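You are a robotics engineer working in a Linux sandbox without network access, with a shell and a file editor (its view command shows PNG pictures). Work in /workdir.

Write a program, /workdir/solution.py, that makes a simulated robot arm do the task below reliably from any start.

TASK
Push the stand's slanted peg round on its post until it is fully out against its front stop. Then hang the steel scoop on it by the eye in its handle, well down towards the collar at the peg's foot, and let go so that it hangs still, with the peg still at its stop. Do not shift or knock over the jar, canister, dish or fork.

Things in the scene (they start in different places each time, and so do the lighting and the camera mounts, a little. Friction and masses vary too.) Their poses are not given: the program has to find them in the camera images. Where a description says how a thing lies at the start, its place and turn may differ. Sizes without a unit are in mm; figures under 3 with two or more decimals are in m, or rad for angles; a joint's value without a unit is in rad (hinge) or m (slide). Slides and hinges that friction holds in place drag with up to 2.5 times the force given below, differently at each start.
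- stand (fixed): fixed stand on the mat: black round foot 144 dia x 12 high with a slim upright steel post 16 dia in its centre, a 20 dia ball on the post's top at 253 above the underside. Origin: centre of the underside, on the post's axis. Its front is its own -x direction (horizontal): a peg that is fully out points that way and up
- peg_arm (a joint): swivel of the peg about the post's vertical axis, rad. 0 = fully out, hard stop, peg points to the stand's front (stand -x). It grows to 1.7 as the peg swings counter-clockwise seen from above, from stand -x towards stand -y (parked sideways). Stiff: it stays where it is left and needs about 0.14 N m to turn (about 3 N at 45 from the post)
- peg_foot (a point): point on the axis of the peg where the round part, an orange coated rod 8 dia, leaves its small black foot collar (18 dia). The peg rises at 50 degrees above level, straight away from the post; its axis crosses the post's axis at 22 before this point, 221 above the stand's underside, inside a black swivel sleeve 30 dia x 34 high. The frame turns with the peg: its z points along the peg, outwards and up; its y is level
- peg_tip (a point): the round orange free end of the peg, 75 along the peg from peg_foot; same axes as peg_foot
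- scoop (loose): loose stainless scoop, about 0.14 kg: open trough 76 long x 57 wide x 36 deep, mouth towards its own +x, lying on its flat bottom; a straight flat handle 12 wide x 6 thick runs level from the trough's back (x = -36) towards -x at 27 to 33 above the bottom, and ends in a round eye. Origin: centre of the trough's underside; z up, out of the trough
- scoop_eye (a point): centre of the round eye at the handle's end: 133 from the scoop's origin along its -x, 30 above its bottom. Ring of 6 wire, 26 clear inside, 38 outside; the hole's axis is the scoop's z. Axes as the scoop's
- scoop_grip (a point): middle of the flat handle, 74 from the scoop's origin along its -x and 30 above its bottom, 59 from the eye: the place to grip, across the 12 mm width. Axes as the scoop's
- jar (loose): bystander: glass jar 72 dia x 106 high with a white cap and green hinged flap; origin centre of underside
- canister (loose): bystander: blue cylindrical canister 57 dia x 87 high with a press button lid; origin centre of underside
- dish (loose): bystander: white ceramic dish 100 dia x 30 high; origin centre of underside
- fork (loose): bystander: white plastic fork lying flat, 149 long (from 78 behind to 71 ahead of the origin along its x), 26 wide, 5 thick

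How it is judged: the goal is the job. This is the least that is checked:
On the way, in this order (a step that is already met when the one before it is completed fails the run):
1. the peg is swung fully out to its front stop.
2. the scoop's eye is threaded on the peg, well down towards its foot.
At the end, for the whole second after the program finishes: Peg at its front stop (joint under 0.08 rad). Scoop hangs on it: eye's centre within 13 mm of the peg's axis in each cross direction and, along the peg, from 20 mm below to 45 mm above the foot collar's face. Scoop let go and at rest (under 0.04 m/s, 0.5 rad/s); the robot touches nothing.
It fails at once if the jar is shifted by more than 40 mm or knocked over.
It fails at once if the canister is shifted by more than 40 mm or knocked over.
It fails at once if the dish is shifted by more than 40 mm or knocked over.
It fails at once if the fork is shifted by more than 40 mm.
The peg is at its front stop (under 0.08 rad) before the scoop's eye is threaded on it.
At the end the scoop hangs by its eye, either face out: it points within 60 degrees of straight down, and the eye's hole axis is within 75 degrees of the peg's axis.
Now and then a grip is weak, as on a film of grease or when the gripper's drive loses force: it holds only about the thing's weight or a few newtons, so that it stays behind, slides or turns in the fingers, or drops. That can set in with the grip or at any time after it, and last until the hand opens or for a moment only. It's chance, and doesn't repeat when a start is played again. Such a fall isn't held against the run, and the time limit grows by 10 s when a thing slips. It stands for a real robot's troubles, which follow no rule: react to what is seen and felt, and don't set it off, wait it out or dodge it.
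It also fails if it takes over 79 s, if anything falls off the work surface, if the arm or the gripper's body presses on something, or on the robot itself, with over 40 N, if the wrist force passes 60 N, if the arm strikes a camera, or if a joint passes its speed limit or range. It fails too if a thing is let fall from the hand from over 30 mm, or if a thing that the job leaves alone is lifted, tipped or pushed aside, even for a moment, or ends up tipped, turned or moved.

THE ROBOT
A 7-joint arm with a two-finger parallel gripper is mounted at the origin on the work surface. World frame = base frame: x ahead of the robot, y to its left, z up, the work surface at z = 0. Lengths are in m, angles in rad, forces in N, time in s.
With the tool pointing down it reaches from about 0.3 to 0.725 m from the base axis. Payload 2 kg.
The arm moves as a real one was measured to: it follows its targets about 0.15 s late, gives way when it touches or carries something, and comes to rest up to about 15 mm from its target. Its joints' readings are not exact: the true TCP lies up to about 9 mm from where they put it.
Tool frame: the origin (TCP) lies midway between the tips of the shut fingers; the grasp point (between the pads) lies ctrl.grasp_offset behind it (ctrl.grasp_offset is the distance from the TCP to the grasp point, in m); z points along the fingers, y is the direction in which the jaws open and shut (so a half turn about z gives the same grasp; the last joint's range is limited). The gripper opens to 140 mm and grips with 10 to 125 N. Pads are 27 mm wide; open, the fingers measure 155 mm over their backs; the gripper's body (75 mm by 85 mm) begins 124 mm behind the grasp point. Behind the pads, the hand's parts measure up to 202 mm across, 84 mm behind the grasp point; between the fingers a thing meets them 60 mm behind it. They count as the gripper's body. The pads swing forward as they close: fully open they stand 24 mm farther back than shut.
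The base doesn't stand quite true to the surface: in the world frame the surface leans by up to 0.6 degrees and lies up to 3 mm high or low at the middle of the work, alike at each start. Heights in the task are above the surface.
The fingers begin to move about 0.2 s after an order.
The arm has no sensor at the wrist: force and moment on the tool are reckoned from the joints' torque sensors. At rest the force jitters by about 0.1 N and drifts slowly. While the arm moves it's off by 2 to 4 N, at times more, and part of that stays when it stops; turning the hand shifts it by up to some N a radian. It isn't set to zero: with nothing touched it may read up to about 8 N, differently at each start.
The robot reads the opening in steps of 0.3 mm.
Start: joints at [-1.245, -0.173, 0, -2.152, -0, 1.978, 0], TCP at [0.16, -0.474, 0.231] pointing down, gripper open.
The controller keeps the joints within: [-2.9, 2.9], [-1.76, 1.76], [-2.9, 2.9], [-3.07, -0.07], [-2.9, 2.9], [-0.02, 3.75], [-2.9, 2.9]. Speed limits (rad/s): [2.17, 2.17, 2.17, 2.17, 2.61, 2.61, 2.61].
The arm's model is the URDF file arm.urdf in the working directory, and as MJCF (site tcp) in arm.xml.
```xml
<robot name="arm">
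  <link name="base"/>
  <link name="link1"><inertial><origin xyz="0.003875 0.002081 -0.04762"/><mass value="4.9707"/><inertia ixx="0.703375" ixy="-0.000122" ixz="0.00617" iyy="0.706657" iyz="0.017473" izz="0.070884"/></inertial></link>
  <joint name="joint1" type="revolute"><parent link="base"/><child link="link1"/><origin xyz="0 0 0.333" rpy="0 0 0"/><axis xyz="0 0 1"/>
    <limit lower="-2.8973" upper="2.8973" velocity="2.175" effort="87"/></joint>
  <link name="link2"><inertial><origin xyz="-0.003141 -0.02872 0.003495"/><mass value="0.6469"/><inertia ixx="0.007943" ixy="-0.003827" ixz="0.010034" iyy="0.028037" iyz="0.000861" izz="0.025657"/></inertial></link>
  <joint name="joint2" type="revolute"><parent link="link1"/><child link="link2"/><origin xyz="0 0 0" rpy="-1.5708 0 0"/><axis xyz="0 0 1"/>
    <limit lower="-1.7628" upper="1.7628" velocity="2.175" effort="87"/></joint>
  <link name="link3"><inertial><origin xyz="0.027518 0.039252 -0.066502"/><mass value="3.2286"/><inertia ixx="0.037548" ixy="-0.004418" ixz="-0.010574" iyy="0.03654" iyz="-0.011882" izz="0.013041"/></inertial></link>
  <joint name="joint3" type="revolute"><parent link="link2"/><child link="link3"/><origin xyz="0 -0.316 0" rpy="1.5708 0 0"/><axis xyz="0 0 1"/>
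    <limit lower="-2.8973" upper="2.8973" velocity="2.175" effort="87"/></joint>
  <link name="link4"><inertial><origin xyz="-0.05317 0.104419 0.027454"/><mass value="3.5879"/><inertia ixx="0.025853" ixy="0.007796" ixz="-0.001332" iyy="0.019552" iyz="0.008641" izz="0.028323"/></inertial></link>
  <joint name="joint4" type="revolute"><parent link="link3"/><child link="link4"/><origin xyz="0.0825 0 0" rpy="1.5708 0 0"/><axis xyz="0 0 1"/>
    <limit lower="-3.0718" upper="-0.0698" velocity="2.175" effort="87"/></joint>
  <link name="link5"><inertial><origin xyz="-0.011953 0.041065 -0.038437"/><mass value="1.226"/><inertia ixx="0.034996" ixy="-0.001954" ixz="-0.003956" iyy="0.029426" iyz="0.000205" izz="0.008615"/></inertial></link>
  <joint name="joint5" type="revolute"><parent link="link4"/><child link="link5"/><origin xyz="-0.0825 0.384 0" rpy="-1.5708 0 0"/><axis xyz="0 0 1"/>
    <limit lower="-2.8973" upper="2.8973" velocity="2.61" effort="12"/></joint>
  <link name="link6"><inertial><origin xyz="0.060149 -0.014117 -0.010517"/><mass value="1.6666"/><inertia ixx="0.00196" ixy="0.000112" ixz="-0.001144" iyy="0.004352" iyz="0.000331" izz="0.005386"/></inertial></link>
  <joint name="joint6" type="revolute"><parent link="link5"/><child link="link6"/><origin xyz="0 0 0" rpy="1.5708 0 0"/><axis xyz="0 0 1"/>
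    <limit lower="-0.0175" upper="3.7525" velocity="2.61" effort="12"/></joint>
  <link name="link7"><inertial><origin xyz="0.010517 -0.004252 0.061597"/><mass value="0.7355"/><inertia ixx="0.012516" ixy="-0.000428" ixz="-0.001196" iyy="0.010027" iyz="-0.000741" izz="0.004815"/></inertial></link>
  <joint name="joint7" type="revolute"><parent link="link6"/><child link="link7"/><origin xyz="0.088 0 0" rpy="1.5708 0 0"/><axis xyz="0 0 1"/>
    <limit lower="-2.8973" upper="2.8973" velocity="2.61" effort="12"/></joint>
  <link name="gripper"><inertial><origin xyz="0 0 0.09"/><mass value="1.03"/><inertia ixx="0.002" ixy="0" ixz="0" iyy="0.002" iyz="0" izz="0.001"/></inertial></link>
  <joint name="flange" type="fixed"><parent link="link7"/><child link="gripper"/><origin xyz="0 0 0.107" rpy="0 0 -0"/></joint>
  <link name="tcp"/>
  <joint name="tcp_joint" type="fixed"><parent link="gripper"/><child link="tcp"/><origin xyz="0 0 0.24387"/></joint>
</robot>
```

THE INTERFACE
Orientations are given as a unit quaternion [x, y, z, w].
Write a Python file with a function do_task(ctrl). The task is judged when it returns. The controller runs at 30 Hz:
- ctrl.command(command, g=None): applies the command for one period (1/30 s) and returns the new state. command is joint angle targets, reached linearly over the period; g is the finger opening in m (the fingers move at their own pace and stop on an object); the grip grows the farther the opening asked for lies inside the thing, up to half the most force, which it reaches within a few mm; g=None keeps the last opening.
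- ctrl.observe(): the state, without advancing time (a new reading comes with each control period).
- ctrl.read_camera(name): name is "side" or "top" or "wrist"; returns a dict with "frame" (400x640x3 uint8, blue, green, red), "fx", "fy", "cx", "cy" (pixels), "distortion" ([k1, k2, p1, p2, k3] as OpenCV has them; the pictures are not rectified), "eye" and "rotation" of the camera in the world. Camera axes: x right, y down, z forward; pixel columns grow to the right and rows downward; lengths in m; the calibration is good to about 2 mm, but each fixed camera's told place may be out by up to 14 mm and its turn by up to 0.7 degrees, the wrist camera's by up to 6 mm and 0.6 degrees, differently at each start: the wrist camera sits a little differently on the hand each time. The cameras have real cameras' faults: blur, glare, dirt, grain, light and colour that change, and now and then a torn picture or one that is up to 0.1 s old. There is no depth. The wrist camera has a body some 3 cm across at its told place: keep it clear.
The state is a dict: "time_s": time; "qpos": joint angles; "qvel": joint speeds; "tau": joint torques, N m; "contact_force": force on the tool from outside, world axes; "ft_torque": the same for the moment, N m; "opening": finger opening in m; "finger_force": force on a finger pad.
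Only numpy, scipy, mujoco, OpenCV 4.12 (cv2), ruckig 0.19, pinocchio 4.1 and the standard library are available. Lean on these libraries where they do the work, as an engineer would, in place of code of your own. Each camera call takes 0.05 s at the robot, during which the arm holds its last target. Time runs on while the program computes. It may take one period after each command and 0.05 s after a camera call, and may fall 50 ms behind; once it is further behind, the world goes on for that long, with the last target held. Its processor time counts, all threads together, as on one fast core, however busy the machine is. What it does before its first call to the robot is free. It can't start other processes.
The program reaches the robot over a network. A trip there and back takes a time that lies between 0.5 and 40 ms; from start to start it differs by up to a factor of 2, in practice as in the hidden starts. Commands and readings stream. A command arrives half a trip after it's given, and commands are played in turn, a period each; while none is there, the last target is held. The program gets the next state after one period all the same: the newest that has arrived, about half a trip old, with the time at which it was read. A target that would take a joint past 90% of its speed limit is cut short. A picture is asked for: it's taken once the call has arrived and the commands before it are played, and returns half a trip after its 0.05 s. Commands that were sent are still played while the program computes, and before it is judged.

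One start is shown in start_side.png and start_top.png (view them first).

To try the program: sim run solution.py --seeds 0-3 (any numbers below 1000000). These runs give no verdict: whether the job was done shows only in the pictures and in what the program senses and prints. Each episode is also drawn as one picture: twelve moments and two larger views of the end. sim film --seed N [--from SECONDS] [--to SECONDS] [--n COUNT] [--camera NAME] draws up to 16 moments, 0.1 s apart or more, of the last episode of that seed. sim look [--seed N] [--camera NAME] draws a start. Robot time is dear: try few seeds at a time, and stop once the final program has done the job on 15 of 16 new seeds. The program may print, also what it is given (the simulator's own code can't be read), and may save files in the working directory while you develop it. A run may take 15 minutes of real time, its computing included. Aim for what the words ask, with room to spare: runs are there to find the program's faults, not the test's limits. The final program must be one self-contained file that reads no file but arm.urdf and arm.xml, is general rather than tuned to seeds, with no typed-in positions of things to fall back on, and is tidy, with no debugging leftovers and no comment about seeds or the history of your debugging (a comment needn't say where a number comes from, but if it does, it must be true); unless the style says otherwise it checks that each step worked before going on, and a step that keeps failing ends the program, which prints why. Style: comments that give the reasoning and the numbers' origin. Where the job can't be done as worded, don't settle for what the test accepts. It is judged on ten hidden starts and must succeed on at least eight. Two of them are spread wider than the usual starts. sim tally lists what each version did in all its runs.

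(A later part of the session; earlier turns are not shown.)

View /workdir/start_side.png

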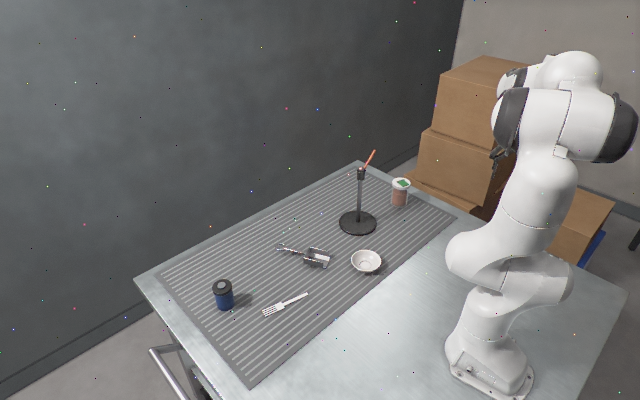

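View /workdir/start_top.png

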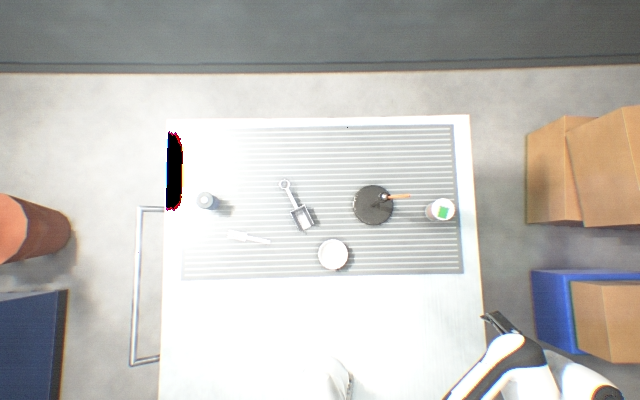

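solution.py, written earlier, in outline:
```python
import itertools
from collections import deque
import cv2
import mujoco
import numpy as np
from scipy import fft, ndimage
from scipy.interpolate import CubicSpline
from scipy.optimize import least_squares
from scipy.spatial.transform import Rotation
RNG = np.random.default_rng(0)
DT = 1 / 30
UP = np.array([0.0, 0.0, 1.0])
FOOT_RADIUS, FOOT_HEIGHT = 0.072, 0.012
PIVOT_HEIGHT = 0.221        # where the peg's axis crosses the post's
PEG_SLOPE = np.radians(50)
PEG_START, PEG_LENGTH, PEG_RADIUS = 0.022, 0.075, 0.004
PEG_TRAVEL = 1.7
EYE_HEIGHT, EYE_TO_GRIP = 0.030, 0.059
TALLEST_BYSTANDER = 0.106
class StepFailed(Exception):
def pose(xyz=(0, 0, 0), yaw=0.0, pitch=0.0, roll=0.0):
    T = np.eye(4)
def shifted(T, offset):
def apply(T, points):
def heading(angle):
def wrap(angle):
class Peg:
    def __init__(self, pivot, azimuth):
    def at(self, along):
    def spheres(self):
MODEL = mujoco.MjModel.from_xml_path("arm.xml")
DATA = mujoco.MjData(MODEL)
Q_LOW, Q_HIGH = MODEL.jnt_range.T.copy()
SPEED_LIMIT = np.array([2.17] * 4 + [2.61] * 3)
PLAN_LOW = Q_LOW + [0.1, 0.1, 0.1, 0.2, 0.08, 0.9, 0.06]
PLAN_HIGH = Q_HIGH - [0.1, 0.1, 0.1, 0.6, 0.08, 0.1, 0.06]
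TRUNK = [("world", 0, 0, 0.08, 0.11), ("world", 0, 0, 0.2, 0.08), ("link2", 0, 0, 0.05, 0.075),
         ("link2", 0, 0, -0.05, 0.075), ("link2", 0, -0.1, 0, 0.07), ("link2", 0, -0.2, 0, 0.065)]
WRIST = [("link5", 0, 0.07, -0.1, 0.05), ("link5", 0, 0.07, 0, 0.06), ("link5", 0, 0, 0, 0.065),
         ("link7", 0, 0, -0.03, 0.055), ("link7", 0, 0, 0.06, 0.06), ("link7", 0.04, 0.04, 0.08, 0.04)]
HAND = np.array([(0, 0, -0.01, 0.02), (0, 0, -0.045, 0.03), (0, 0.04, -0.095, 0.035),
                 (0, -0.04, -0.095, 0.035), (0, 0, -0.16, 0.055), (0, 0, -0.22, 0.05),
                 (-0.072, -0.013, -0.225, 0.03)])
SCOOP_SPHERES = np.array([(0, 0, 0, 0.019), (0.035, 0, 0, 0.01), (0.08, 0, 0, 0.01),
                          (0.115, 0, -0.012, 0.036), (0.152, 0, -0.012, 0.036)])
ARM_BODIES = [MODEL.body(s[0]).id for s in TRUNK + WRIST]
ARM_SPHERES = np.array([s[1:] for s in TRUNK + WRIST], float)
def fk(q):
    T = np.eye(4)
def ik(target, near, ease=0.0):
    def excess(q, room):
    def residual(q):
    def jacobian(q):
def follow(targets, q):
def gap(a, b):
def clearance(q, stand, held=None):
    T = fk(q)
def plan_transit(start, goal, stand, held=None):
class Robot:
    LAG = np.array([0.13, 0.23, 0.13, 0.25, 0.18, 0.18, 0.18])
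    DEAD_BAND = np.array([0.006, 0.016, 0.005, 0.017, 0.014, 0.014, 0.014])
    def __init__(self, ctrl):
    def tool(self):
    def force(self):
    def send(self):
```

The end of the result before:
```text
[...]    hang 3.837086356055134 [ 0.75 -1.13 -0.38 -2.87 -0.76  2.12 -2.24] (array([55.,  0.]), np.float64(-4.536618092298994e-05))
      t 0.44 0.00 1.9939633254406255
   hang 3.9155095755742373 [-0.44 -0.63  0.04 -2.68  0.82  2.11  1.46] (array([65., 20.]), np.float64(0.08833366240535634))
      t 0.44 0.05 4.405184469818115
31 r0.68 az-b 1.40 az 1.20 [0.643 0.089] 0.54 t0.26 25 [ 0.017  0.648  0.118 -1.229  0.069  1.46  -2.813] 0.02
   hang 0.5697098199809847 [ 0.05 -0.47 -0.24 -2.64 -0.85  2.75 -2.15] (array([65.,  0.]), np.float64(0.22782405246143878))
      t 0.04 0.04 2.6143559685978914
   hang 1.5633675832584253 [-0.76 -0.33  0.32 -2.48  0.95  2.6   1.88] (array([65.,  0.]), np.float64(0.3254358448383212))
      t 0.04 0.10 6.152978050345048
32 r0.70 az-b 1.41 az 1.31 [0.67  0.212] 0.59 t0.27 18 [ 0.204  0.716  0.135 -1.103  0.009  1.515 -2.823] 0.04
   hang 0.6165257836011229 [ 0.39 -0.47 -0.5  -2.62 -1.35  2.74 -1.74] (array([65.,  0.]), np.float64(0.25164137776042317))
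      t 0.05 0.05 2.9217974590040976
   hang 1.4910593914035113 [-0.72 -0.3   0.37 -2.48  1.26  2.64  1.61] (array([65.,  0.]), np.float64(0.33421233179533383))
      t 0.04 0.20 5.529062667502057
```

```bash
cd /workdir; cat > hook.txt <<'E'

# ---- development hook: records pictures, fits and states
import pickle as _pk
_LOG={'states':[],'views':[],'fits':[]}
_vi=View.__init__
def _init(s,shots):
    _vi(s,shots); s.n=len(_LOG['views']); _LOG['views'].append((shots,_LOG['states'][-1][2] if _LOG['states'] else None))
View.__init__=_init
_fs,_fp,_send,_do=fit_scoop,fit_peg,Robot.send,do_task
def fit_scoop(view,guess,*a,**k):
    r=_fs(view,guess,*a,**k); _LOG['fits'].append(('scoop',view.n,guess,r,a,k)); return r
def fit_peg(views,guess,*a,**k):
    r=_fp(views,guess,*a,**k); _LOG['fits'].append(('peg',[v.n for v in views],(guess.pivot,guess.azimuth),(r.pivot,r.azimuth),a,k)); return r
def _s(s):
    _send(s); _LOG['states'].append((s.q,s.target,s.state))
Robot.send=_s
def do_task(ctrl):
    try: _do(ctrl)
    finally:
        i='%.4f'%(_LOG['views'][0][0][0]['eye'][0]*1000); print('ID',i)
        _pk.dump(_LOG,open('d/r_%s.pkl'%i,'wb'))
E
cat > go.sh <<'E'
cat solution.py hook.txt $2 > dev.py; sim run dev.py --seeds $1 > o.txt; cat o.txt
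python3 - <<'F'
import re,os
t=open('o.txt').read()
for b in re.split(r'(?m)^(?=seed \d+: )',t):
    m=re.match(r'seed (\d+): .*?ID ([\d.]+)',b,re.S)
    if m: os.rename(f'd/r_{m[2]}.pkl',f'd/r{m[1]}.pkl')
F
E
cat > show.py <<'E'
import sys,pickle
from solution import *
def tile(L,n,draw=True):
    v=View(L['views'][n][0]); im=v.image; im=np.uint8(np.clip(im/np.percentile(im,97),0,1)**.7*255); im=cv2.resize(im,None,fx=2,fy=2,interpolation=cv2.INTER_CUBIC)
    def dots(P,c):
        for p in v.project(P): cv2.circle(im,tuple(np.rint((p*2+.5).clip(-1e4,1e4)*16).astype(int).tolist()),20,c,-1,cv2.LINE_AA,4)
    if draw:
      for f in [f for f in L['fits'] if f[0]=='scoop' and f[1]==n][-1:]: dots(apply(f[3][0],OUTLINE[:,:3]),(0,255,0))
      for f in [f for f in L['fits'] if f[0]=='peg' and n in f[1]][-1:]: dots(Peg(*f[3]).at([0,.02,.04,.071]),(255,255,0))
    return im
if __name__=='__main__':
    T=[]
    for a in sys.argv[1:]:
        s,_,ns=a.partition(':'); L=pickle.load(open(f'd/r{s}.pkl','rb'))
        for n in ([int(x) for x in ns.split(',')] if ns else range(1,min(13,len(L['views'])))):
            if n>=len(L['views']): continue
            im=cv2.resize(tile(L,n)[0:720,220:1020],(533,480),interpolation=cv2.INTER_AREA); cv2.putText(im,f'{s}:{n}',(5,20),0,.7,(0,255,255),2); T.append(im)
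    while len(T)%3: T.append(T[0]*0)
    cv2.imwrite('m.png',np.vstack([np.hstack(T[i:i+3]) for i in range(0,len(T),3)]))
E
bash go.sh 2; python3 show.py 2
```

View /workdir/m.png

```text
seed 2: ran (17.29 s, 0.29 s of it while the program computed)
  peaks (forces smoothed over 0.04 s; joint_speed as a share of its limit): {'wrist_N': 18.71, 'joint_speed': 0.67}
  printed:
    top [0.672 0.178 0.221] 3.717551306747922 0.51063836 0.0
       peg fit [-0.01 -0.25 -0.07  0.45 -0.28] 0.29 [0.6715 0.168  0.2209] 3.852
       peg fit [-0.33 -0.03 -0.19  0.41 -1.17] 0.47 [0.6634 0.1672 0.2205] -3.375
    peg swung 0.94 rad to its stop 0.12
    13.0333
       scoop [ 0.6494 -0.0988  0.03  ] [ 0.6449 -0.1383  0.03  ] 0.18 [ 0.6448 -0.1391  0.0277] 0.09 25.0 [ 0.44  1.01 -1.14 -1.08  0.75  1.21  2.84]
    gave up: the wrist camera does not show the scoop
    ID 455.8990
seed 2 drawn, picture: /workdir/pics/film_35_2.png
1 run
```

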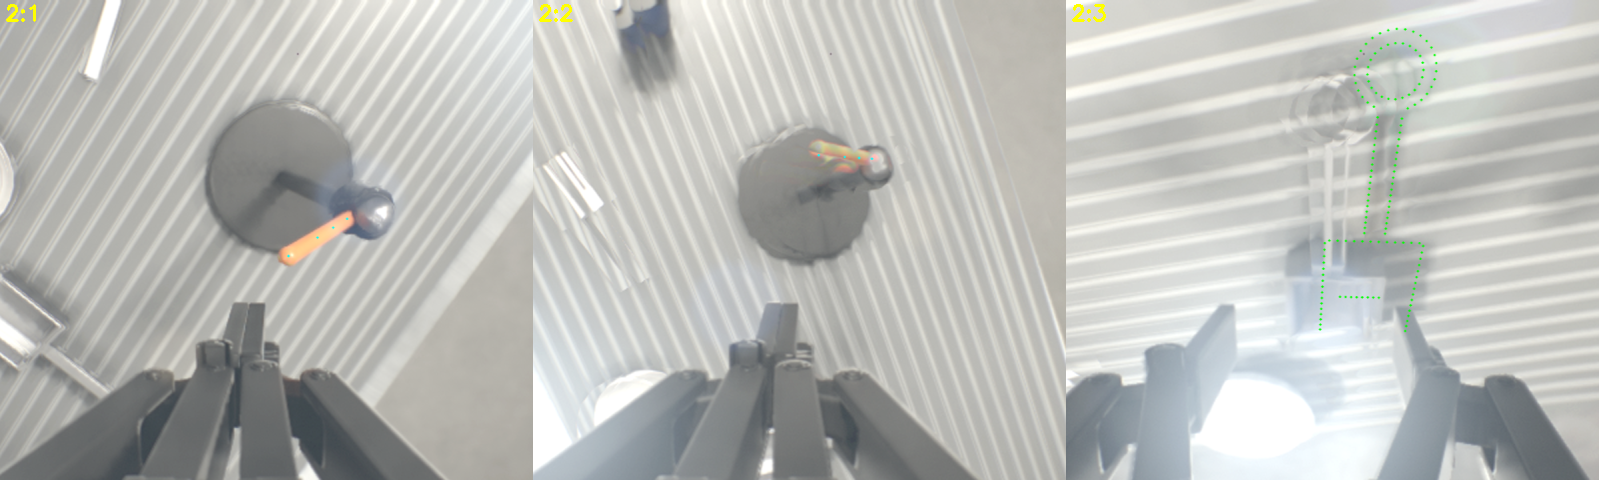

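```bash
cd /workdir; cat > tr.py <<'E'
import sys,pickle
from solution import *
np.set_printoptions(precision=1,suppress=True,linewidth=220,formatter={'float':lambda x:'%6.1f'%x})
L=pickle.load(open(f'd/r{sys.argv[1]}.pkl','rb')); a,b,k=float(sys.argv[2]),float(sys.argv[3]),int(sys.argv[4])
for q,t,s in [x for x in L['states'] if a<=x[2]['time_s']<=b][::k]:
    print('%.2f'%s['time_s'],(s['qpos']-q)*1000,(fk(s['qpos'])-fk(q))[:3,3]*1000,s['contact_force'],'%.1f %.0f'%(s['opening']*1000,s['finger_force']))
E
python3 tr.py 2 0 20 3
```

```text
0.53 [  -0.1   -0.0    0.0   -0.0    0.0   -0.0   -0.1] [  -0.0   -0.0    0.0] [  -0.2    0.1   -2.1] 139.9 0
0.62 [  -4.3   -0.4    0.2   -1.0   -0.1   -0.3   -3.3] [  -2.1   -0.2   -0.3] [  -0.0    0.2   -2.0] 139.9 0
0.72 [ -18.2   -2.1    2.4   -4.3   -0.5   -1.1  -13.8] [  -8.3   -0.8   -1.1] [  -1.9   -1.3   -2.8] 137.7 0
0.82 [ -34.1   -5.1    6.5   -4.5   -1.5   -2.4  -20.5] [ -14.3   -3.1    0.2] [  -3.4   -1.4   -3.5] 113.6 0
0.93 [ -43.2   -5.9   12.4   -1.8   -0.9    0.9  -18.0] [ -14.9   -6.8    2.3] [  -3.6   -2.6   -3.0] 88.6 0
1.02 [ -44.6   -2.2   19.4    1.8    3.1    5.5   -9.9] [  -9.8   -8.6    2.6] [  -2.0   -1.1   -1.2] 63.5 0
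1.12 [ -46.9    3.3   25.4    5.7    2.6    5.6   -3.4] [  -7.1   -9.6    1.7] [  -0.7   -3.7   -1.8] 38.5 0
1.23 [ -55.5    6.5   31.0    9.9   -0.5    3.5   -1.5] [  -7.6  -12.6    1.8] [  -1.6   -1.8   -0.4] 13.5 0
1.32 [ -63.3    7.0   37.1   14.5    0.6    4.8    0.9] [  -5.1  -15.7    4.1] [  -2.2   -2.7   -3.0] 0.0 0
1.43 [ -62.9    7.1   43.1   18.6    4.5    6.1    7.5] [   1.1  -13.6    6.6] [   1.9   -4.1   -2.0] 0.0 0
1.52 [ -56.3    8.7   47.7   20.7    2.5    5.6   17.4] [   5.9   -8.3    6.8] [   2.5   -1.6   -2.5] 0.0 0
1.62 [ -48.0   11.0   46.8   20.8   -1.2    5.4   24.1] [   7.8   -4.2    5.5] [  -0.1   -1.9   -2.8] 0.0 0
1.73 [ -39.8   11.8   41.3   20.8   -3.6    5.3   27.3] [   8.3   -2.1    5.1] [   1.5   -1.0   -4.4] 0.0 0
1.82 [ -30.3   10.5   35.9   21.3   -2.6    3.5   29.3] [   8.2    1.8    5.9] [   2.1   -0.5   -0.8] 0.0 0
1.93 [ -18.5    8.0   32.1   20.6   -2.4    0.7   32.7] [   6.8    7.8    6.7] [   1.2    1.2   -2.3] 0.0 0
2.02 [  -6.4    5.9   27.5   17.7   -4.1   -0.5   35.6] [   4.6   12.7    6.2] [   0.4    0.3   -1.3] 0.0 0
2.12 [   2.4    4.8   20.6   13.9   -5.5   -0.4   34.2] [   2.7   13.7    4.8] [   0.3    1.6   -1.5] 0.0 0
2.23 [   6.7    3.4   12.0    9.3   -6.1   -1.5   27.0] [   1.0   10.7    2.8] [  -1.9    1.2   -1.6] 0.0 0
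2.33 [   5.8    2.7    2.2    3.3   -5.8   -2.2   17.9] [  -0.2    3.6   -0.2] [  -1.5    1.7    1.0] 0.0 0
2.42 [   4.0    2.5   -7.7   -4.8   -5.6   -2.2    1.9] [  -1.7   -4.1   -4.8] [  -0.7   -0.3   -2.4] 0.0 0
2.52 [   2.5    2.1  -13.6   -4.0   -4.6   -2.2  -11.6] [  -0.8   -8.6   -4.1] [  -0.4    0.4   -5.9] 0.0 0
2.62 [   2.0   -0.5  -11.6    9.0   -0.5   -2.3  -12.5] [   2.9   -6.0    5.1] [   1.9   -3.2   -1.7] 0.0 0
2.73 [   2.0   -3.5   -4.1   10.2    2.5   -2.3  -10.1] [   2.5   -0.3    7.8] [   2.3   -0.9    3.4] 0.0 0
2.83 [   2.0   -0.6    0.5  -16.6    2.5   -2.2   -7.7] [  -6.2    1.6   -9.5] [  -2.1    1.4   -1.7] 0.0 0
2.92 [   0.1    8.6   -0.5  -30.2    2.5    0.8   -7.7] [  -9.5   -0.7  -22.5] [  -0.9    1.2   -9.8] 0.0 0
3.02 [  -2.9    6.8   -3.6    2.1    2.6   10.0   -7.6] [   4.3   -3.1   -1.4] [   1.1   -2.5   -6.5] 0.0 0
3.12 [  -3.3  -10.6   -3.0   36.0    2.6    4.7   -7.6] [  12.3   -2.0   28.8] [   1.1   -1.1    3.1] 0.0 0
3.23 [  -1.6  -22.8    2.1   13.5    2.5  -24.2   -6.5] [  -4.0    0.7   18.0] [  -0.2    1.2    6.3] 0.0 0
3.33 [   0.8   -0.8    4.5  -41.6    2.5  -18.2   -3.4] [ -19.7    1.7  -26.1] [  -0.6    1.0   -5.2] 0.0 0
3.63 [   0.7   39.6    2.3  -42.0    2.5   18.4   -1.1] [  -9.0    1.3  -45.9] [   0.2   -0.2   -1.5] 0.0 0
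3.73 [   0.2   24.3   -0.3  -13.9    2.6   19.9   13.4] [   1.7    0.6  -20.1] [   0.0    0.7  -11.7] 0.0 0
3.83 [  -1.1  -24.4   -4.3   47.0    2.6   -3.1   34.3] [  12.5   -1.3   42.9] [   0.8   -0.8    5.7] 0.0 0
3.93 [  -2.3  -67.2   -2.2   32.9    2.7  -50.1   45.2] [  -7.3   -2.8   53.3] [  -4.7   -1.3   11.8] -0.0 0
4.03 [  -0.3  -42.2    2.8  -41.7    3.0  -35.8   48.1] [ -24.7   -0.6   -2.7] [  -0.9   -1.0   -3.9] 0.0 0
4.13 [   3.0   22.7    3.0  -52.6    3.5   32.8   44.6] [  -9.1    3.2  -39.0] [  -0.5    0.2  -14.2] 0.0 0
4.23 [   3.0   45.3   -2.1   13.4    3.5   51.0   33.9] [  18.8    3.8  -13.7] [   3.6    1.4   -5.7] 0.0 0
4.33 [   3.2   10.2   -7.8   59.3    4.8    2.6   18.8] [  19.9    1.1   28.0] [   4.4    0.7    2.2] 0.0 0
4.43 [   4.5  -32.8  -10.6   31.4    6.5  -48.1    2.1] [  -3.7   -2.6   31.6] [  -4.2    1.3    7.8] -0.0 0
4.53 [   6.0  -22.2   -8.3  -31.9    6.0  -29.3  -12.2] [ -19.3   -2.9   -8.1] [  -3.8   -0.1   -1.5] 0.0 0
4.63 [   7.1   21.1   -5.8  -34.9    1.0   32.1  -21.5] [  -3.7    0.1  -28.6] [   0.1    1.6  -10.4] 0.0 0
4.73 [   7.1   34.0   -6.6   23.3   -1.0   44.9  -24.6] [  20.3    3.1   -2.0] [   3.4    2.5   -5.2] 0.0 0
4.83 [   3.9   -1.0   -6.9   71.0   -0.9   -4.2  -20.2] [  22.1    1.5   41.3] [   3.5    0.8    5.9] -0.0 0
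4.93 [   1.3  -51.3   -6.9   41.2   -0.8  -72.2    2.5] [  -7.1   -4.7   45.6] [  -4.3    0.2    6.0] 0.0 0
5.03 [   0.6  -50.7   -4.0  -24.3   -0.6  -69.7   15.8] [ -27.7   -6.5    8.4] [  -3.5   -0.8   -0.5] 0.0 0
5.13 [  -0.5    3.8    3.7  -55.4   -0.2   -5.7   14.3] [ -23.1   -1.9  -34.4] [  -2.0   -0.1   -5.9] 0.0 0
5.23 [  -1.9   50.7    8.2  -23.2    0.2   50.3   11.2] [   1.9    4.3  -39.0] [  -0.5    2.4  -12.4] 0.0 0
5.33 [  -3.0   34.6    4.7   39.3    0.6   45.8    7.7] [  25.8    5.5    7.1] [   4.6    2.3    0.9] -0.0 0
5.43 [  -3.6  -24.6    0.0   38.9    0.8  -22.1    5.0] [   9.0   -0.5   35.2] [  -0.3    0.1    5.0] 0.0 0
5.53 [  -3.3  -59.7    0.4  -18.2    0.8  -50.2    4.3] [ -18.2   -4.4   20.9] [  -3.4   -0.5    4.4] 0.0 0
5.63 [  -2.0  -33.1    3.1  -59.6    0.8  -15.8    4.2] [ -25.4   -3.3  -13.9] [  -4.8    0.1   -7.2] 0.0 0
5.73 [  -1.0   17.1    3.7  -28.1    0.8   44.4    4.1] [   1.2    1.8  -19.6] [   0.0   -0.8   -7.2] 0.0 0
5.83 [  -1.0   33.8    1.3   34.1    0.8   43.9    3.9] [  23.6    4.2    4.2] [   2.1    1.8   -5.0] 0.0 0
5.93 [  -1.0    6.7   -1.9   64.8    0.8   -6.3    2.6] [  21.3    2.0   31.5] [   1.9   -0.1    4.9] -0.0 0
6.03 [  -1.0  -28.1   -1.6   25.0    0.8  -54.6    1.7] [  -5.8   -2.1   23.5] [  -2.4    0.0    1.7] 0.0 0
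6.13 [  -1.0  -26.1    0.9  -32.5    0.8  -39.7    1.7] [ -22.8   -3.6   -7.5] [  -2.8   -0.8   -1.8] 0.0 0
6.23 [  -1.0    9.1    2.4  -49.8    0.8   18.9    1.7] [ -14.5   -1.6  -30.7] [  -1.0    0.3   -9.9] 0.0 0
6.33 [  -1.0   30.1    2.0   -1.4    0.8   50.6    1.7] [  12.5    2.6  -12.3] [   1.5    1.4   -9.2] 0.0 0
6.43 [  -1.0   10.4    0.8   53.8    0.8   23.0    1.7] [  25.8    4.4   28.3] [   1.2    0.6    1.1] 0.0 0
6.53 [  -2.1  -24.5    0.9   67.7    1.0  -24.5  -18.8] [  17.7    2.8   51.5] [   0.3    0.5    2.7] 0.0 0
6.63 [  -5.5  -28.7    2.7   55.1    1.5  -37.9  -74.2] [   9.9    0.6   44.3] [   0.9    0.4    5.0] -0.0 0
6.73 [  -8.1  -16.4    4.1   15.8    2.2  -27.7  -57.2] [  -1.2   -2.1   15.1] [   0.5   -0.1   -5.1] 0.0 0
6.83 [  -8.7   -7.2    5.3    1.8    3.1  -13.7  -40.2] [  -2.7   -2.0    3.4] [  -1.0   -0.2   -2.4] 0.0 0
6.93 [  -8.4   -2.3    6.1   10.2    4.1  -12.7  -33.1] [   0.2   -0.5    5.1] [  -0.9    1.0   -2.5] 0.0 0
7.03 [  -8.3   -2.2    6.6   18.2    5.3  -14.7  -30.5] [   2.4    0.6    9.1] [  -1.1    0.1   -1.2] 0.0 0
7.13 [  -8.4   -3.1    6.9   20.6    6.5  -16.5  -30.2] [   2.8    1.1   10.8] [   0.7    1.2   -1.2] 0.0 0
7.23 [  -8.2   -2.9    6.8   20.4    7.9  -18.3  -30.6] [   2.1    1.4   10.2] [  -1.4   -1.1   -2.1] 0.0 0
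7.33 [  -7.6   -2.0    6.4   20.4    9.3  -19.9  -31.2] [   1.4    1.8    9.3] [   0.1    1.2   -3.8] 0.0 0
7.43 [  -6.7   -1.2    5.8   21.0   10.8  -21.4  -31.9] [   1.1    2.3    8.9] [   1.2   -0.3   -1.3] 0.0 0
7.53 [  -6.7   -0.6    5.0   21.8    8.9  -20.8  -32.5] [   1.7    1.4    9.0] [   2.4   -3.1   -3.2] 0.0 1
7.63 [  -8.9    1.5    4.0   23.3    5.9  -18.5  -33.7] [   3.4   -1.2    8.9] [   1.8   -2.8   -3.5] 0.0 2
7.73 [ -10.4    3.2    2.7   25.0    2.5  -17.3  -34.8] [   4.8   -3.6    8.9] [   3.5   -3.7   -3.0] 0.0 2
7.83 [ -11.0    4.2    1.3   26.0   -1.4  -17.7  -35.1] [   5.5   -5.6    8.8] [   3.5   -5.1   -1.6] 0.0 2
7.93 [ -10.5    3.7   -0.3   25.5   -4.2  -18.5  -35.3] [   5.4   -7.0    8.7] [   2.2   -7.0   -1.2] 0.0 2
8.03 [  -9.5    2.2   -1.9   23.7   -6.2  -19.2  -35.3] [   4.8   -7.9    8.5] [   2.0   -5.8   -2.4] 0.0 2
8.13 [  -9.0    0.5   -2.9   21.5   -7.8  -19.8  -35.4] [   4.1   -8.8    8.3] [  -0.6   -7.1   -0.6] 0.0 2
8.23 [  -9.1   -1.1   -3.2   19.5   -9.0  -20.2  -35.4] [   3.5   -9.4    8.1] [  -1.8   -7.7   -0.6] 0.0 3
8.33 [  -9.3   -2.2   -3.2   18.0  -10.1  -20.5  -35.6] [   3.0   -9.9    7.9] [  -0.6   -8.9   -1.1] 0.0 3
8.43 [  -9.4   -2.9   -3.2   16.7  -10.7  -20.7  -35.8] [   2.6  -10.3    7.6] [  -0.5   -9.7   -1.1] 0.0 3
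8.53 [  -9.5   -2.9   -3.2   16.2  -11.3  -20.8  -35.9] [   2.5  -10.5    7.3] [  -4.5   -9.8   -0.3] 0.0 3
8.63 [  -9.9   -3.2   -3.5   15.3  -13.1  -20.8  -35.6] [   2.5  -11.4    7.0] [  -4.9  -12.3    0.7] 0.0 4
8.73 [ -10.4   -4.1   -3.9   14.3  -14.5  -22.3  -35.6] [   1.9  -12.5    6.7] [  -5.7  -11.0   -0.7] 0.0 4
8.83 [ -10.8   -5.5   -4.0   12.6  -15.5  -23.7  -35.3] [   1.2  -13.3    6.5] [  -6.4  -11.7    3.0] 0.0 5
8.93 [ -10.9   -7.5   -3.9   10.2  -15.6  -25.1  -34.9] [   0.1  -13.6    6.2] [  -6.2  -10.8    0.2] -0.0 5
9.03 [ -10.5   -9.9   -3.5    7.4  -14.5  -25.5  -34.3] [  -1.1  -13.1    6.1] [  -8.5  -10.9   -1.5] -0.0 5
9.13 [  -9.8  -12.9   -3.2    3.7  -13.3  -24.8  -33.3] [  -2.2  -12.5    6.1] [  -6.2  -12.3   -2.9] -0.0 4
9.23 [  -9.4  -15.6   -3.2   -0.1  -12.6  -23.9  -32.3] [  -3.2  -12.5    5.9] [  -4.9  -10.1   -3.0] -0.0 4
9.33 [ -10.2  -18.7   -3.7   -3.7  -14.6  -25.1  -31.9] [  -4.3  -14.2    5.7] [  -7.3  -12.3   -0.3] -0.0 6
9.43 [ -12.1  -22.4   -4.1   -7.4  -16.1  -28.0  -32.4] [  -5.8  -16.5    5.5] [  -8.6  -13.6    0.7] -0.0 6
9.53 [ -14.0  -25.4   -4.1   -9.8  -17.8  -32.7  -32.3] [  -7.4  -18.8    5.4] [ -11.0  -15.7    0.7] -0.0 7
9.63 [ -14.4  -28.1   -5.3  -11.2  -19.4  -38.8  -32.3] [  -9.1  -20.9    5.3] [  -9.6  -14.1    2.8] -0.0 8
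9.73 [ -12.8  -30.8   -8.0  -12.4  -22.1  -45.6  -32.3] [ -11.0  -23.1    5.3] [ -10.9  -15.6    1.2] -0.0 8
9.83 [ -12.5  -27.2   -6.0   -5.9  -26.2  -54.4   34.6] [ -11.6  -22.7    5.2] [ -12.1  -14.5    1.6] -0.0 9
9.93 [ -11.9  -25.0   -5.4   -3.0  -27.0  -55.9   48.8] [ -11.3  -22.0    5.1] [  -8.4  -14.5   -1.6] -0.0 7
10.03 [ -10.2  -20.6   -5.2    2.6  -28.1  -56.7   54.7] [ -10.1  -20.5    5.2] [  -3.6   -9.3   -1.5] -0.0 4
10.13 [  -7.0  -14.2   -5.0    9.9  -29.8  -55.4   67.5] [  -8.0  -17.9    5.3] [  -3.0   -8.4   -2.8] -0.0 3
10.23 [  -3.1   -7.9   -4.8   16.5  -30.2  -51.9   74.8] [  -5.7  -14.4    5.5] [  -3.4   -5.8   -2.4] -0.0 2
10.33 [  -1.0   -4.5   -4.2   18.6  -24.6  -43.2   70.7] [  -3.4  -10.4    5.8] [  -1.5   -1.2   -3.3] -0.0 1
10.43 [  -0.7   -3.3   -3.1   18.9  -16.7  -32.5   56.6] [  -0.9   -6.8    7.0] [  -0.5   -1.9   -3.2] -0.0 0
10.53 [  -2.0   -4.0   -3.3   19.1  -12.6  -28.7   36.2] [   0.3   -6.4    8.3] [  -0.8   -1.6   -1.4] -0.0 0
10.63 [  -4.0   -4.2   -4.6   19.3  -10.7  -28.8   12.4] [   0.7   -8.0    8.5] [   1.2   -0.0   -3.0] -0.0 0
10.73 [  -5.2   -3.9   -5.3   19.5  -10.2  -28.7   -9.5] [   1.0   -9.2    8.4] [  -0.3   -0.8   -3.5] -0.0 0
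10.83 [  -5.0   -3.9   -4.8   19.5  -10.9  -27.0  -24.5] [   1.4   -8.7    8.7] [  -1.1   -2.2   -2.2] -0.0 0
10.93 [  -4.6   -3.9   -4.4   19.4  -11.2  -25.4  -30.2] [   1.8   -8.2    9.0] [  -0.3   -2.3   -3.5] -0.0 0
11.03 [  -4.6   -3.6   -2.6   19.6  -11.2  -24.8  -31.1] [   1.7   -7.0    8.9] [  -0.3   -3.2   -2.7] -0.0 0
11.13 [  -2.4    2.5    2.2   12.7   -3.4  -16.4  -24.4] [  -0.2   -0.9    2.6] [   0.3   -0.8   -1.7] -0.0 0
11.23 [   4.1   15.5    6.7    3.3    3.5    8.9  -18.8] [   0.9    8.2   -6.6] [  -1.6    0.4   -3.8] 0.0 0
11.33 [   5.4   23.2    1.3   10.1    3.0   23.4  -25.4] [   8.2    7.2   -5.0] [   0.7    0.2   -4.8] 0.0 0
11.43 [   0.2   14.4  -10.0   17.0    2.3   16.7  -38.0] [  11.8   -3.1    3.6] [   0.5   -3.0   -3.5] 0.0 0
11.53 [  -0.5   -5.6  -12.8   14.2    1.4   -2.1  -36.7] [   6.2   -6.7   11.2] [   0.1   -2.3   -1.3] 0.0 0
11.63 [   7.2  -23.4   -5.3    1.0    0.1   -8.8  -14.9] [  -2.1    0.8   13.4] [  -0.9   -1.1   -1.9] 0.0 0
11.73 [  14.8  -29.3   -1.8  -10.8   -1.4   -1.5   10.6] [  -5.3    6.6   11.2] [  -1.0    1.8   -2.7] 0.0 0
11.83 [  11.6  -25.6   -4.4  -10.3   -2.7    9.6   24.5] [  -1.0    3.5   11.3] [  -1.5    0.5   -4.4] 0.0 0
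11.93 [   0.6  -22.7   -6.2    6.3   -2.6   14.9   27.7] [   7.3   -2.5   20.1] [  -1.7   -1.6    0.0] -0.0 0
12.03 [  -1.9  -16.4   -6.3    8.0    1.6   -2.0   24.5] [   2.9   -3.9   14.1] [   1.2   -3.8    3.4] -0.0 0
12.13 [  -1.5    5.2    2.8  -21.1    2.7  -10.5   17.0] [ -10.7   -0.8  -16.8] [  -1.4   -1.6   -3.0] 0.0 0
12.23 [   0.8   33.6   11.8  -24.3    2.6   13.1   -0.7] [  -6.7    6.7  -31.4] [  -1.1    0.8  -11.2] 0.0 0
12.33 [   1.0   29.6    6.7   25.6    2.6   33.5   -8.8] [  17.2    9.0    3.1] [   2.9    1.7   -2.8] 0.0 0
12.43 [  -0.9   -5.4   -7.4   57.9    2.6    0.2   -8.8] [  18.7   -0.5   37.1] [   0.5   -2.2    6.2] -0.0 0
12.53 [  -2.2  -33.1  -11.9   14.2    2.6  -43.4   -8.8] [  -7.4   -9.1   19.8] [  -3.9   -3.8    5.1] 0.0 0
12.63 [  -0.6  -14.7    1.4  -50.0    2.6  -23.7   -7.5] [ -24.2   -3.9  -23.6] [  -4.3   -4.4   -4.8] 0.0 0
12.73 [   2.9   28.7   14.1  -50.7    2.6   41.2   -0.8] [  -7.7    9.0  -38.5] [  -0.3    2.1  -11.3] 0.0 0
12.83 [   1.9   39.6    7.3   17.2    2.6   55.9    1.0] [  20.9   10.8   -3.7] [   0.6   -0.2   -3.0] 0.0 0
12.93 [  -3.7    4.5  -10.1   71.0    2.6    1.1   -0.8] [  23.7   -2.9   38.9] [   2.9   -2.6    6.7] -0.0 0
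13.03 [  -5.6  -37.9  -15.0   36.5    2.6  -61.9   -4.0] [  -5.7  -12.6   32.1] [  -3.0   -1.9   -0.7] 0.0 0
13.34 [  -4.6  -42.3   -0.8  -34.5    1.0  -62.6   -5.6] [ -29.9   -8.9   -5.5] [  -1.0   -2.8   -1.3] 0.0 0
13.44 [  -3.8  -40.1   18.0  -39.5   -9.3    9.3  -10.8] [ -11.0    3.7    2.9] [  -3.2    1.0   -3.3] 0.0 0
13.54 [ -10.4  -27.8   46.0  -18.7  -25.0   74.1  -11.3] [  14.2   17.1   19.1] [  -2.6    3.1    1.2] 18.2 0
13.64 [ -22.1  -21.0   59.5  -15.2  -31.1   75.5  -20.7] [  17.2   15.3   15.6] [   0.3    3.0    1.9] 43.2 0
13.74 [ -36.9  -14.4   59.5  -27.4  -28.0   64.0  -42.5] [  10.9    4.7    1.1] [   0.1   -1.4   -2.8] 67.9 0
13.84 [ -46.0   -5.1   64.5  -31.5  -21.0   75.5  -58.2] [  12.8    1.7   -7.8] [  -0.1   -4.6   -2.4] 70.1 0
13.94 [ -44.1    3.1   77.7  -21.4  -15.7   85.1  -54.2] [  18.6    9.1  -11.4] [  -1.8   -1.9   -2.7] 70.1 0
14.04 [ -35.9    8.7   86.4   -9.9  -14.0   79.5  -40.5] [  19.8   17.2  -15.7] [  -0.4    0.6   -3.3] 70.1 0
14.14 [ -29.4   14.4   83.4   -3.5  -10.6   68.2  -32.3] [  17.0   18.3  -21.3] [   0.3   -3.5   -2.1] 70.1 0
14.24 [ -25.9   20.1   74.4    3.6   -1.3   55.6  -28.2] [  14.7   16.7  -24.5] [  -3.1   -4.6   -3.8] 70.1 0
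14.34 [ -17.6   24.2   64.9   16.5    9.3   39.8  -16.5] [  14.4   20.6  -23.5] [  -1.9   -3.3   -3.2] 70.1 0
14.44 [   0.1   29.4   51.1   30.4   13.4   24.6    2.8] [  14.0   27.5  -21.3] [  -2.3   -1.3   -1.5] 70.1 0
14.54 [  19.2   39.4   28.9   38.6    9.9   15.5   16.0] [  12.1   28.0  -20.0] [  -1.8    0.9   -2.1] 70.1 0
14.64 [  26.0   50.5    3.1   40.3    5.3   11.7   15.0] [   9.6   18.3  -18.6] [   0.2    2.4   -3.4] 70.1 0
14.74 [  15.7   51.5  -23.4   32.6   -1.0   10.0    7.3] [   5.7   -2.6  -12.7] [  -1.6    2.7   -5.1] 70.1 0
14.84 [ -11.9   32.4  -44.8   23.1   -1.8   -0.8   -1.4] [   0.4  -26.6    1.7] [  -1.5   -3.1   -2.5] 70.1 0
14.94 [ -34.9   -9.7  -30.1    9.0    6.3  -10.0  -20.3] [  -1.0  -28.3   15.3] [  -2.5   -8.0   -0.9] 70.1 0
15.04 [ -27.7  -42.2   12.6    0.4   10.1  -10.0  -12.3] [   3.0   -2.4   18.0] [  -2.6   -2.5    3.0] 70.1 0
15.14 [   3.5  -32.2   43.2   -9.7    7.3   -1.3   16.5] [   2.5   25.6    2.5] [  -1.5    2.1   -0.0] 70.1 0
15.24 [  28.0    4.9   33.9  -14.4   -8.9   23.0   21.4] [   1.6   22.7  -15.7] [   0.2    5.3   -5.7] 70.1 0
15.34 [  23.8   25.5   -5.5  -13.5  -16.6   28.3   -3.0] [  -0.2   -2.8  -14.6] [  -0.9    1.1   -5.6] 70.1 0
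15.44 [  -0.7    9.4  -39.2   -0.9   -8.7   18.2  -31.4] [   2.8  -24.9    5.9] [  -3.6   -4.3   -0.6] 70.1 0
15.54 [ -17.1  -29.3  -30.4   10.5   11.1   -7.9  -26.7] [   5.9  -15.4   25.1] [  -3.4   -6.2    4.0] 70.1 0
15.64 [ -10.8  -43.0   13.5    2.5   16.1  -21.4    5.7] [   2.6   12.1   19.2] [  -0.4   -1.0    5.1] 70.1 0
15.74 [   4.7   -7.2   45.7  -21.5    4.6   -3.7   25.5] [  -6.5   23.3  -12.9] [  -2.3    3.8   -4.1] 70.1 0
```

```bash
cd /workdir; cat > idn.py <<'E'
import pickle
from solution import *
from scipy.signal import savgol_filter as sg
np.set_printoptions(precision=2,suppress=True,linewidth=200)
runs=[[(t,s) for t,s in pickle.load(open('d/id.pkl','rb'))[1]]]
S=[(t,s) for q,t,s in pickle.load(open('d/r2.pkl','rb'))['states']]
cur=[]
for x in S:
    if 7.3<x[1]['time_s']<10.5: 
        if cur: runs.append(cur);cur=[]
        continue
    if cur and x[1]['time_s']-cur[-1][1]['time_s']>.05: runs.append(cur);cur=[]
    cur.append(x)
runs.append(cur)
MODEL.opt.gravity[:]=0
def build(d):
    A=[];B=[]
    for r in runs:
        if len(r)<20: continue
        T=np.array([x[0] for x in r]);Q=np.array([x[1]['qpos'] for x in r]); n=np.arange(len(r))
        V=sg(Q,7,4,1,DT,axis=0);Ac=sg(Q,7,4,2,DT,axis=0)
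        Td=np.array([np.interp(n-d,n,T[:,j]) for j in range(7)]).T; Td=sg(Td,7,4,axis=0)
        for i in range(8,len(r)-4):
            DATA.qpos[:]=Q[i];DATA.qvel[:]=V[i];DATA.qacc[:]=Ac[i];mujoco.mj_inverse(MODEL,DATA)
            J=np.zeros((6,7));mujoco.mj_jacSite(MODEL,DATA,J[:3],J[3:],0)
            Jf=np.zeros((6,7));mujoco.mj_jacBody(MODEL,DATA,Jf[:3],Jf[3:],MODEL.body('gripper').id);J=Jf
            e=Td[i]-Q[i]; P=J[:3].T@J[:3];R=J[3:].T@J[3:]
            a=np.c_[np.diag(e),-np.diag(V[i]),-np.diag(np.sign(V[i])),np.eye(7),P@e,R@e,-P@V[i],-R@V[i]]
            k=np.abs(V[i])>.03; A.append(a[k]);B.append(DATA.qfrc_inverse[k].copy())
    return np.vstack(A),np.concatenate(B)
for d in (0,.5,1,1.5,2,2.5):
    A,B=build(d)
    for cols in (28,32):
        x=np.linalg.lstsq(A[:,:cols],B,rcond=None)[0]; print(d,cols,np.std(A[:,:cols]@x-B).round(3),B.std().round(2),x[:7],x[7:14],x[14:21],x[21:28],x[28:])
E
python3 idn.py
```

```text
0 28 2.245 3.35 [110.95 119.91  23.14  11.17   1.14  -6.19   1.29] [19.32 25.47  4.43 -1.17  0.32 -1.47  0.24] [ 0.43  1.52 -0.61  0.21 -0.02 -0.21  0.01] [-0.48  0.33  0.15 -0.28  0.   -0.06  0.01] []
0 32 1.515 3.35 [51.43 50.66 43.39 -2.52 34.58  8.48  8.2 ] [13.8  12.32 11.13 -1.45  6.57  1.51  1.16] [ 0.52  0.2   0.42  0.32  0.27 -0.37 -0.2 ] [ 0.16  0.49 -0.03 -0.47 -0.05 -0.19  0.04] [279.42 -16.18  24.12  -2.87]
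0.5 28 2.221 3.35 [121.88 135.64  26.2   13.61   0.77  -6.75   1.41] [19.34 26.91  4.65 -0.82  0.24 -1.49  0.24] [ 0.51  1.81 -0.61  0.24 -0.02 -0.23  0.02] [-0.52  0.39  0.16 -0.28  0.01 -0.06  0.01] []
0.5 32 1.323 3.35 [55.57 48.71 51.89 -2.23 36.51 10.18  7.21] [13.68 11.43 11.99 -0.95  6.35  1.65  0.88] [ 0.61  0.29  0.48  0.33  0.34 -0.26 -0.17] [ 0.15  0.59  0.03 -0.55 -0.06 -0.21  0.04] [338.95 -14.44  26.7   -2.28]
1 28 2.203 3.35 [132.59 154.52  29.37  16.85  -0.02  -7.34   1.51] [19.   28.53  4.8  -0.38  0.09 -1.5   0.24] [ 0.6   2.17 -0.61  0.28 -0.03 -0.24  0.02] [-0.56  0.45  0.18 -0.29  0.01 -0.07  0.01] []
1 32 1.076 3.35 [60.48 44.62 60.25 -0.43 37.36 12.41  6.14] [13.32 10.24 12.42 -0.04  5.87  1.8   0.64] [ 0.71  0.43  0.54  0.36  0.43 -0.1  -0.11] [ 0.13  0.71  0.09 -0.64 -0.07 -0.22  0.04] [409.48 -10.76  29.13  -1.44]
1.5 28 2.209 3.35 [140.19 177.36  31.91  18.98  -1.44  -8.12   1.53] [17.86 30.08  4.74 -0.2  -0.11 -1.52  0.22] [ 0.68  2.61 -0.61  0.31 -0.05 -0.26  0.02] [-0.58  0.53  0.19 -0.29  0.01 -0.07  0.01] []
1.5 32 0.793 3.35 [61.64 39.95 66.04  3.16 37.46 15.33  5.84] [12.13  9.02 12.02  1.18  5.21  1.94  0.58] [ 0.83  0.64  0.62  0.43  0.55  0.12 -0.01] [ 0.13  0.88  0.16 -0.78 -0.07 -0.23  0.05] [499.91  -5.27  31.29  -0.44]
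2 28 2.235 3.35 [143.79 205.24  34.05  21.51  -4.05  -8.96   1.42] [16.03 31.76  4.54 -0.   -0.43 -1.53  0.18] [ 0.75  3.16 -0.6   0.35 -0.08 -0.28  0.02] [-0.58  0.63  0.2  -0.3   0.02 -0.07  0.01] []
2 32 0.454 3.35 [59.   35.14 64.89 11.43 34.71 18.74  7.17] [ 9.88  7.9  10.12  3.16  4.16  1.98  0.79] [0.94 0.99 0.69 0.56 0.69 0.42 0.17] [ 0.12  1.07  0.23 -0.94 -0.06 -0.23  0.06] [600.15   3.84  32.79   0.84]
2.5 28 2.301 3.35 [141.62 235.22  35.39  20.95  -7.44  -9.87   1.12] [13.5  32.72  4.16 -0.31 -0.76 -1.51  0.12] [ 0.78  3.73 -0.59  0.34 -0.12 -0.3   0.01] [-0.56  0.75  0.2  -0.29  0.02 -0.07  0.01] []
2.5 32 0.24 3.35 [43.89 33.48 53.12 23.02 30.88 22.    9.88] [6.03 7.27 6.55 5.51 3.07 1.85 1.15] [1.03 1.44 0.78 0.67 0.82 0.71 0.36] [ 0.15  1.32  0.3  -1.14 -0.03 -0.23  0.08] [722.66  14.31  33.55   1.94]
```

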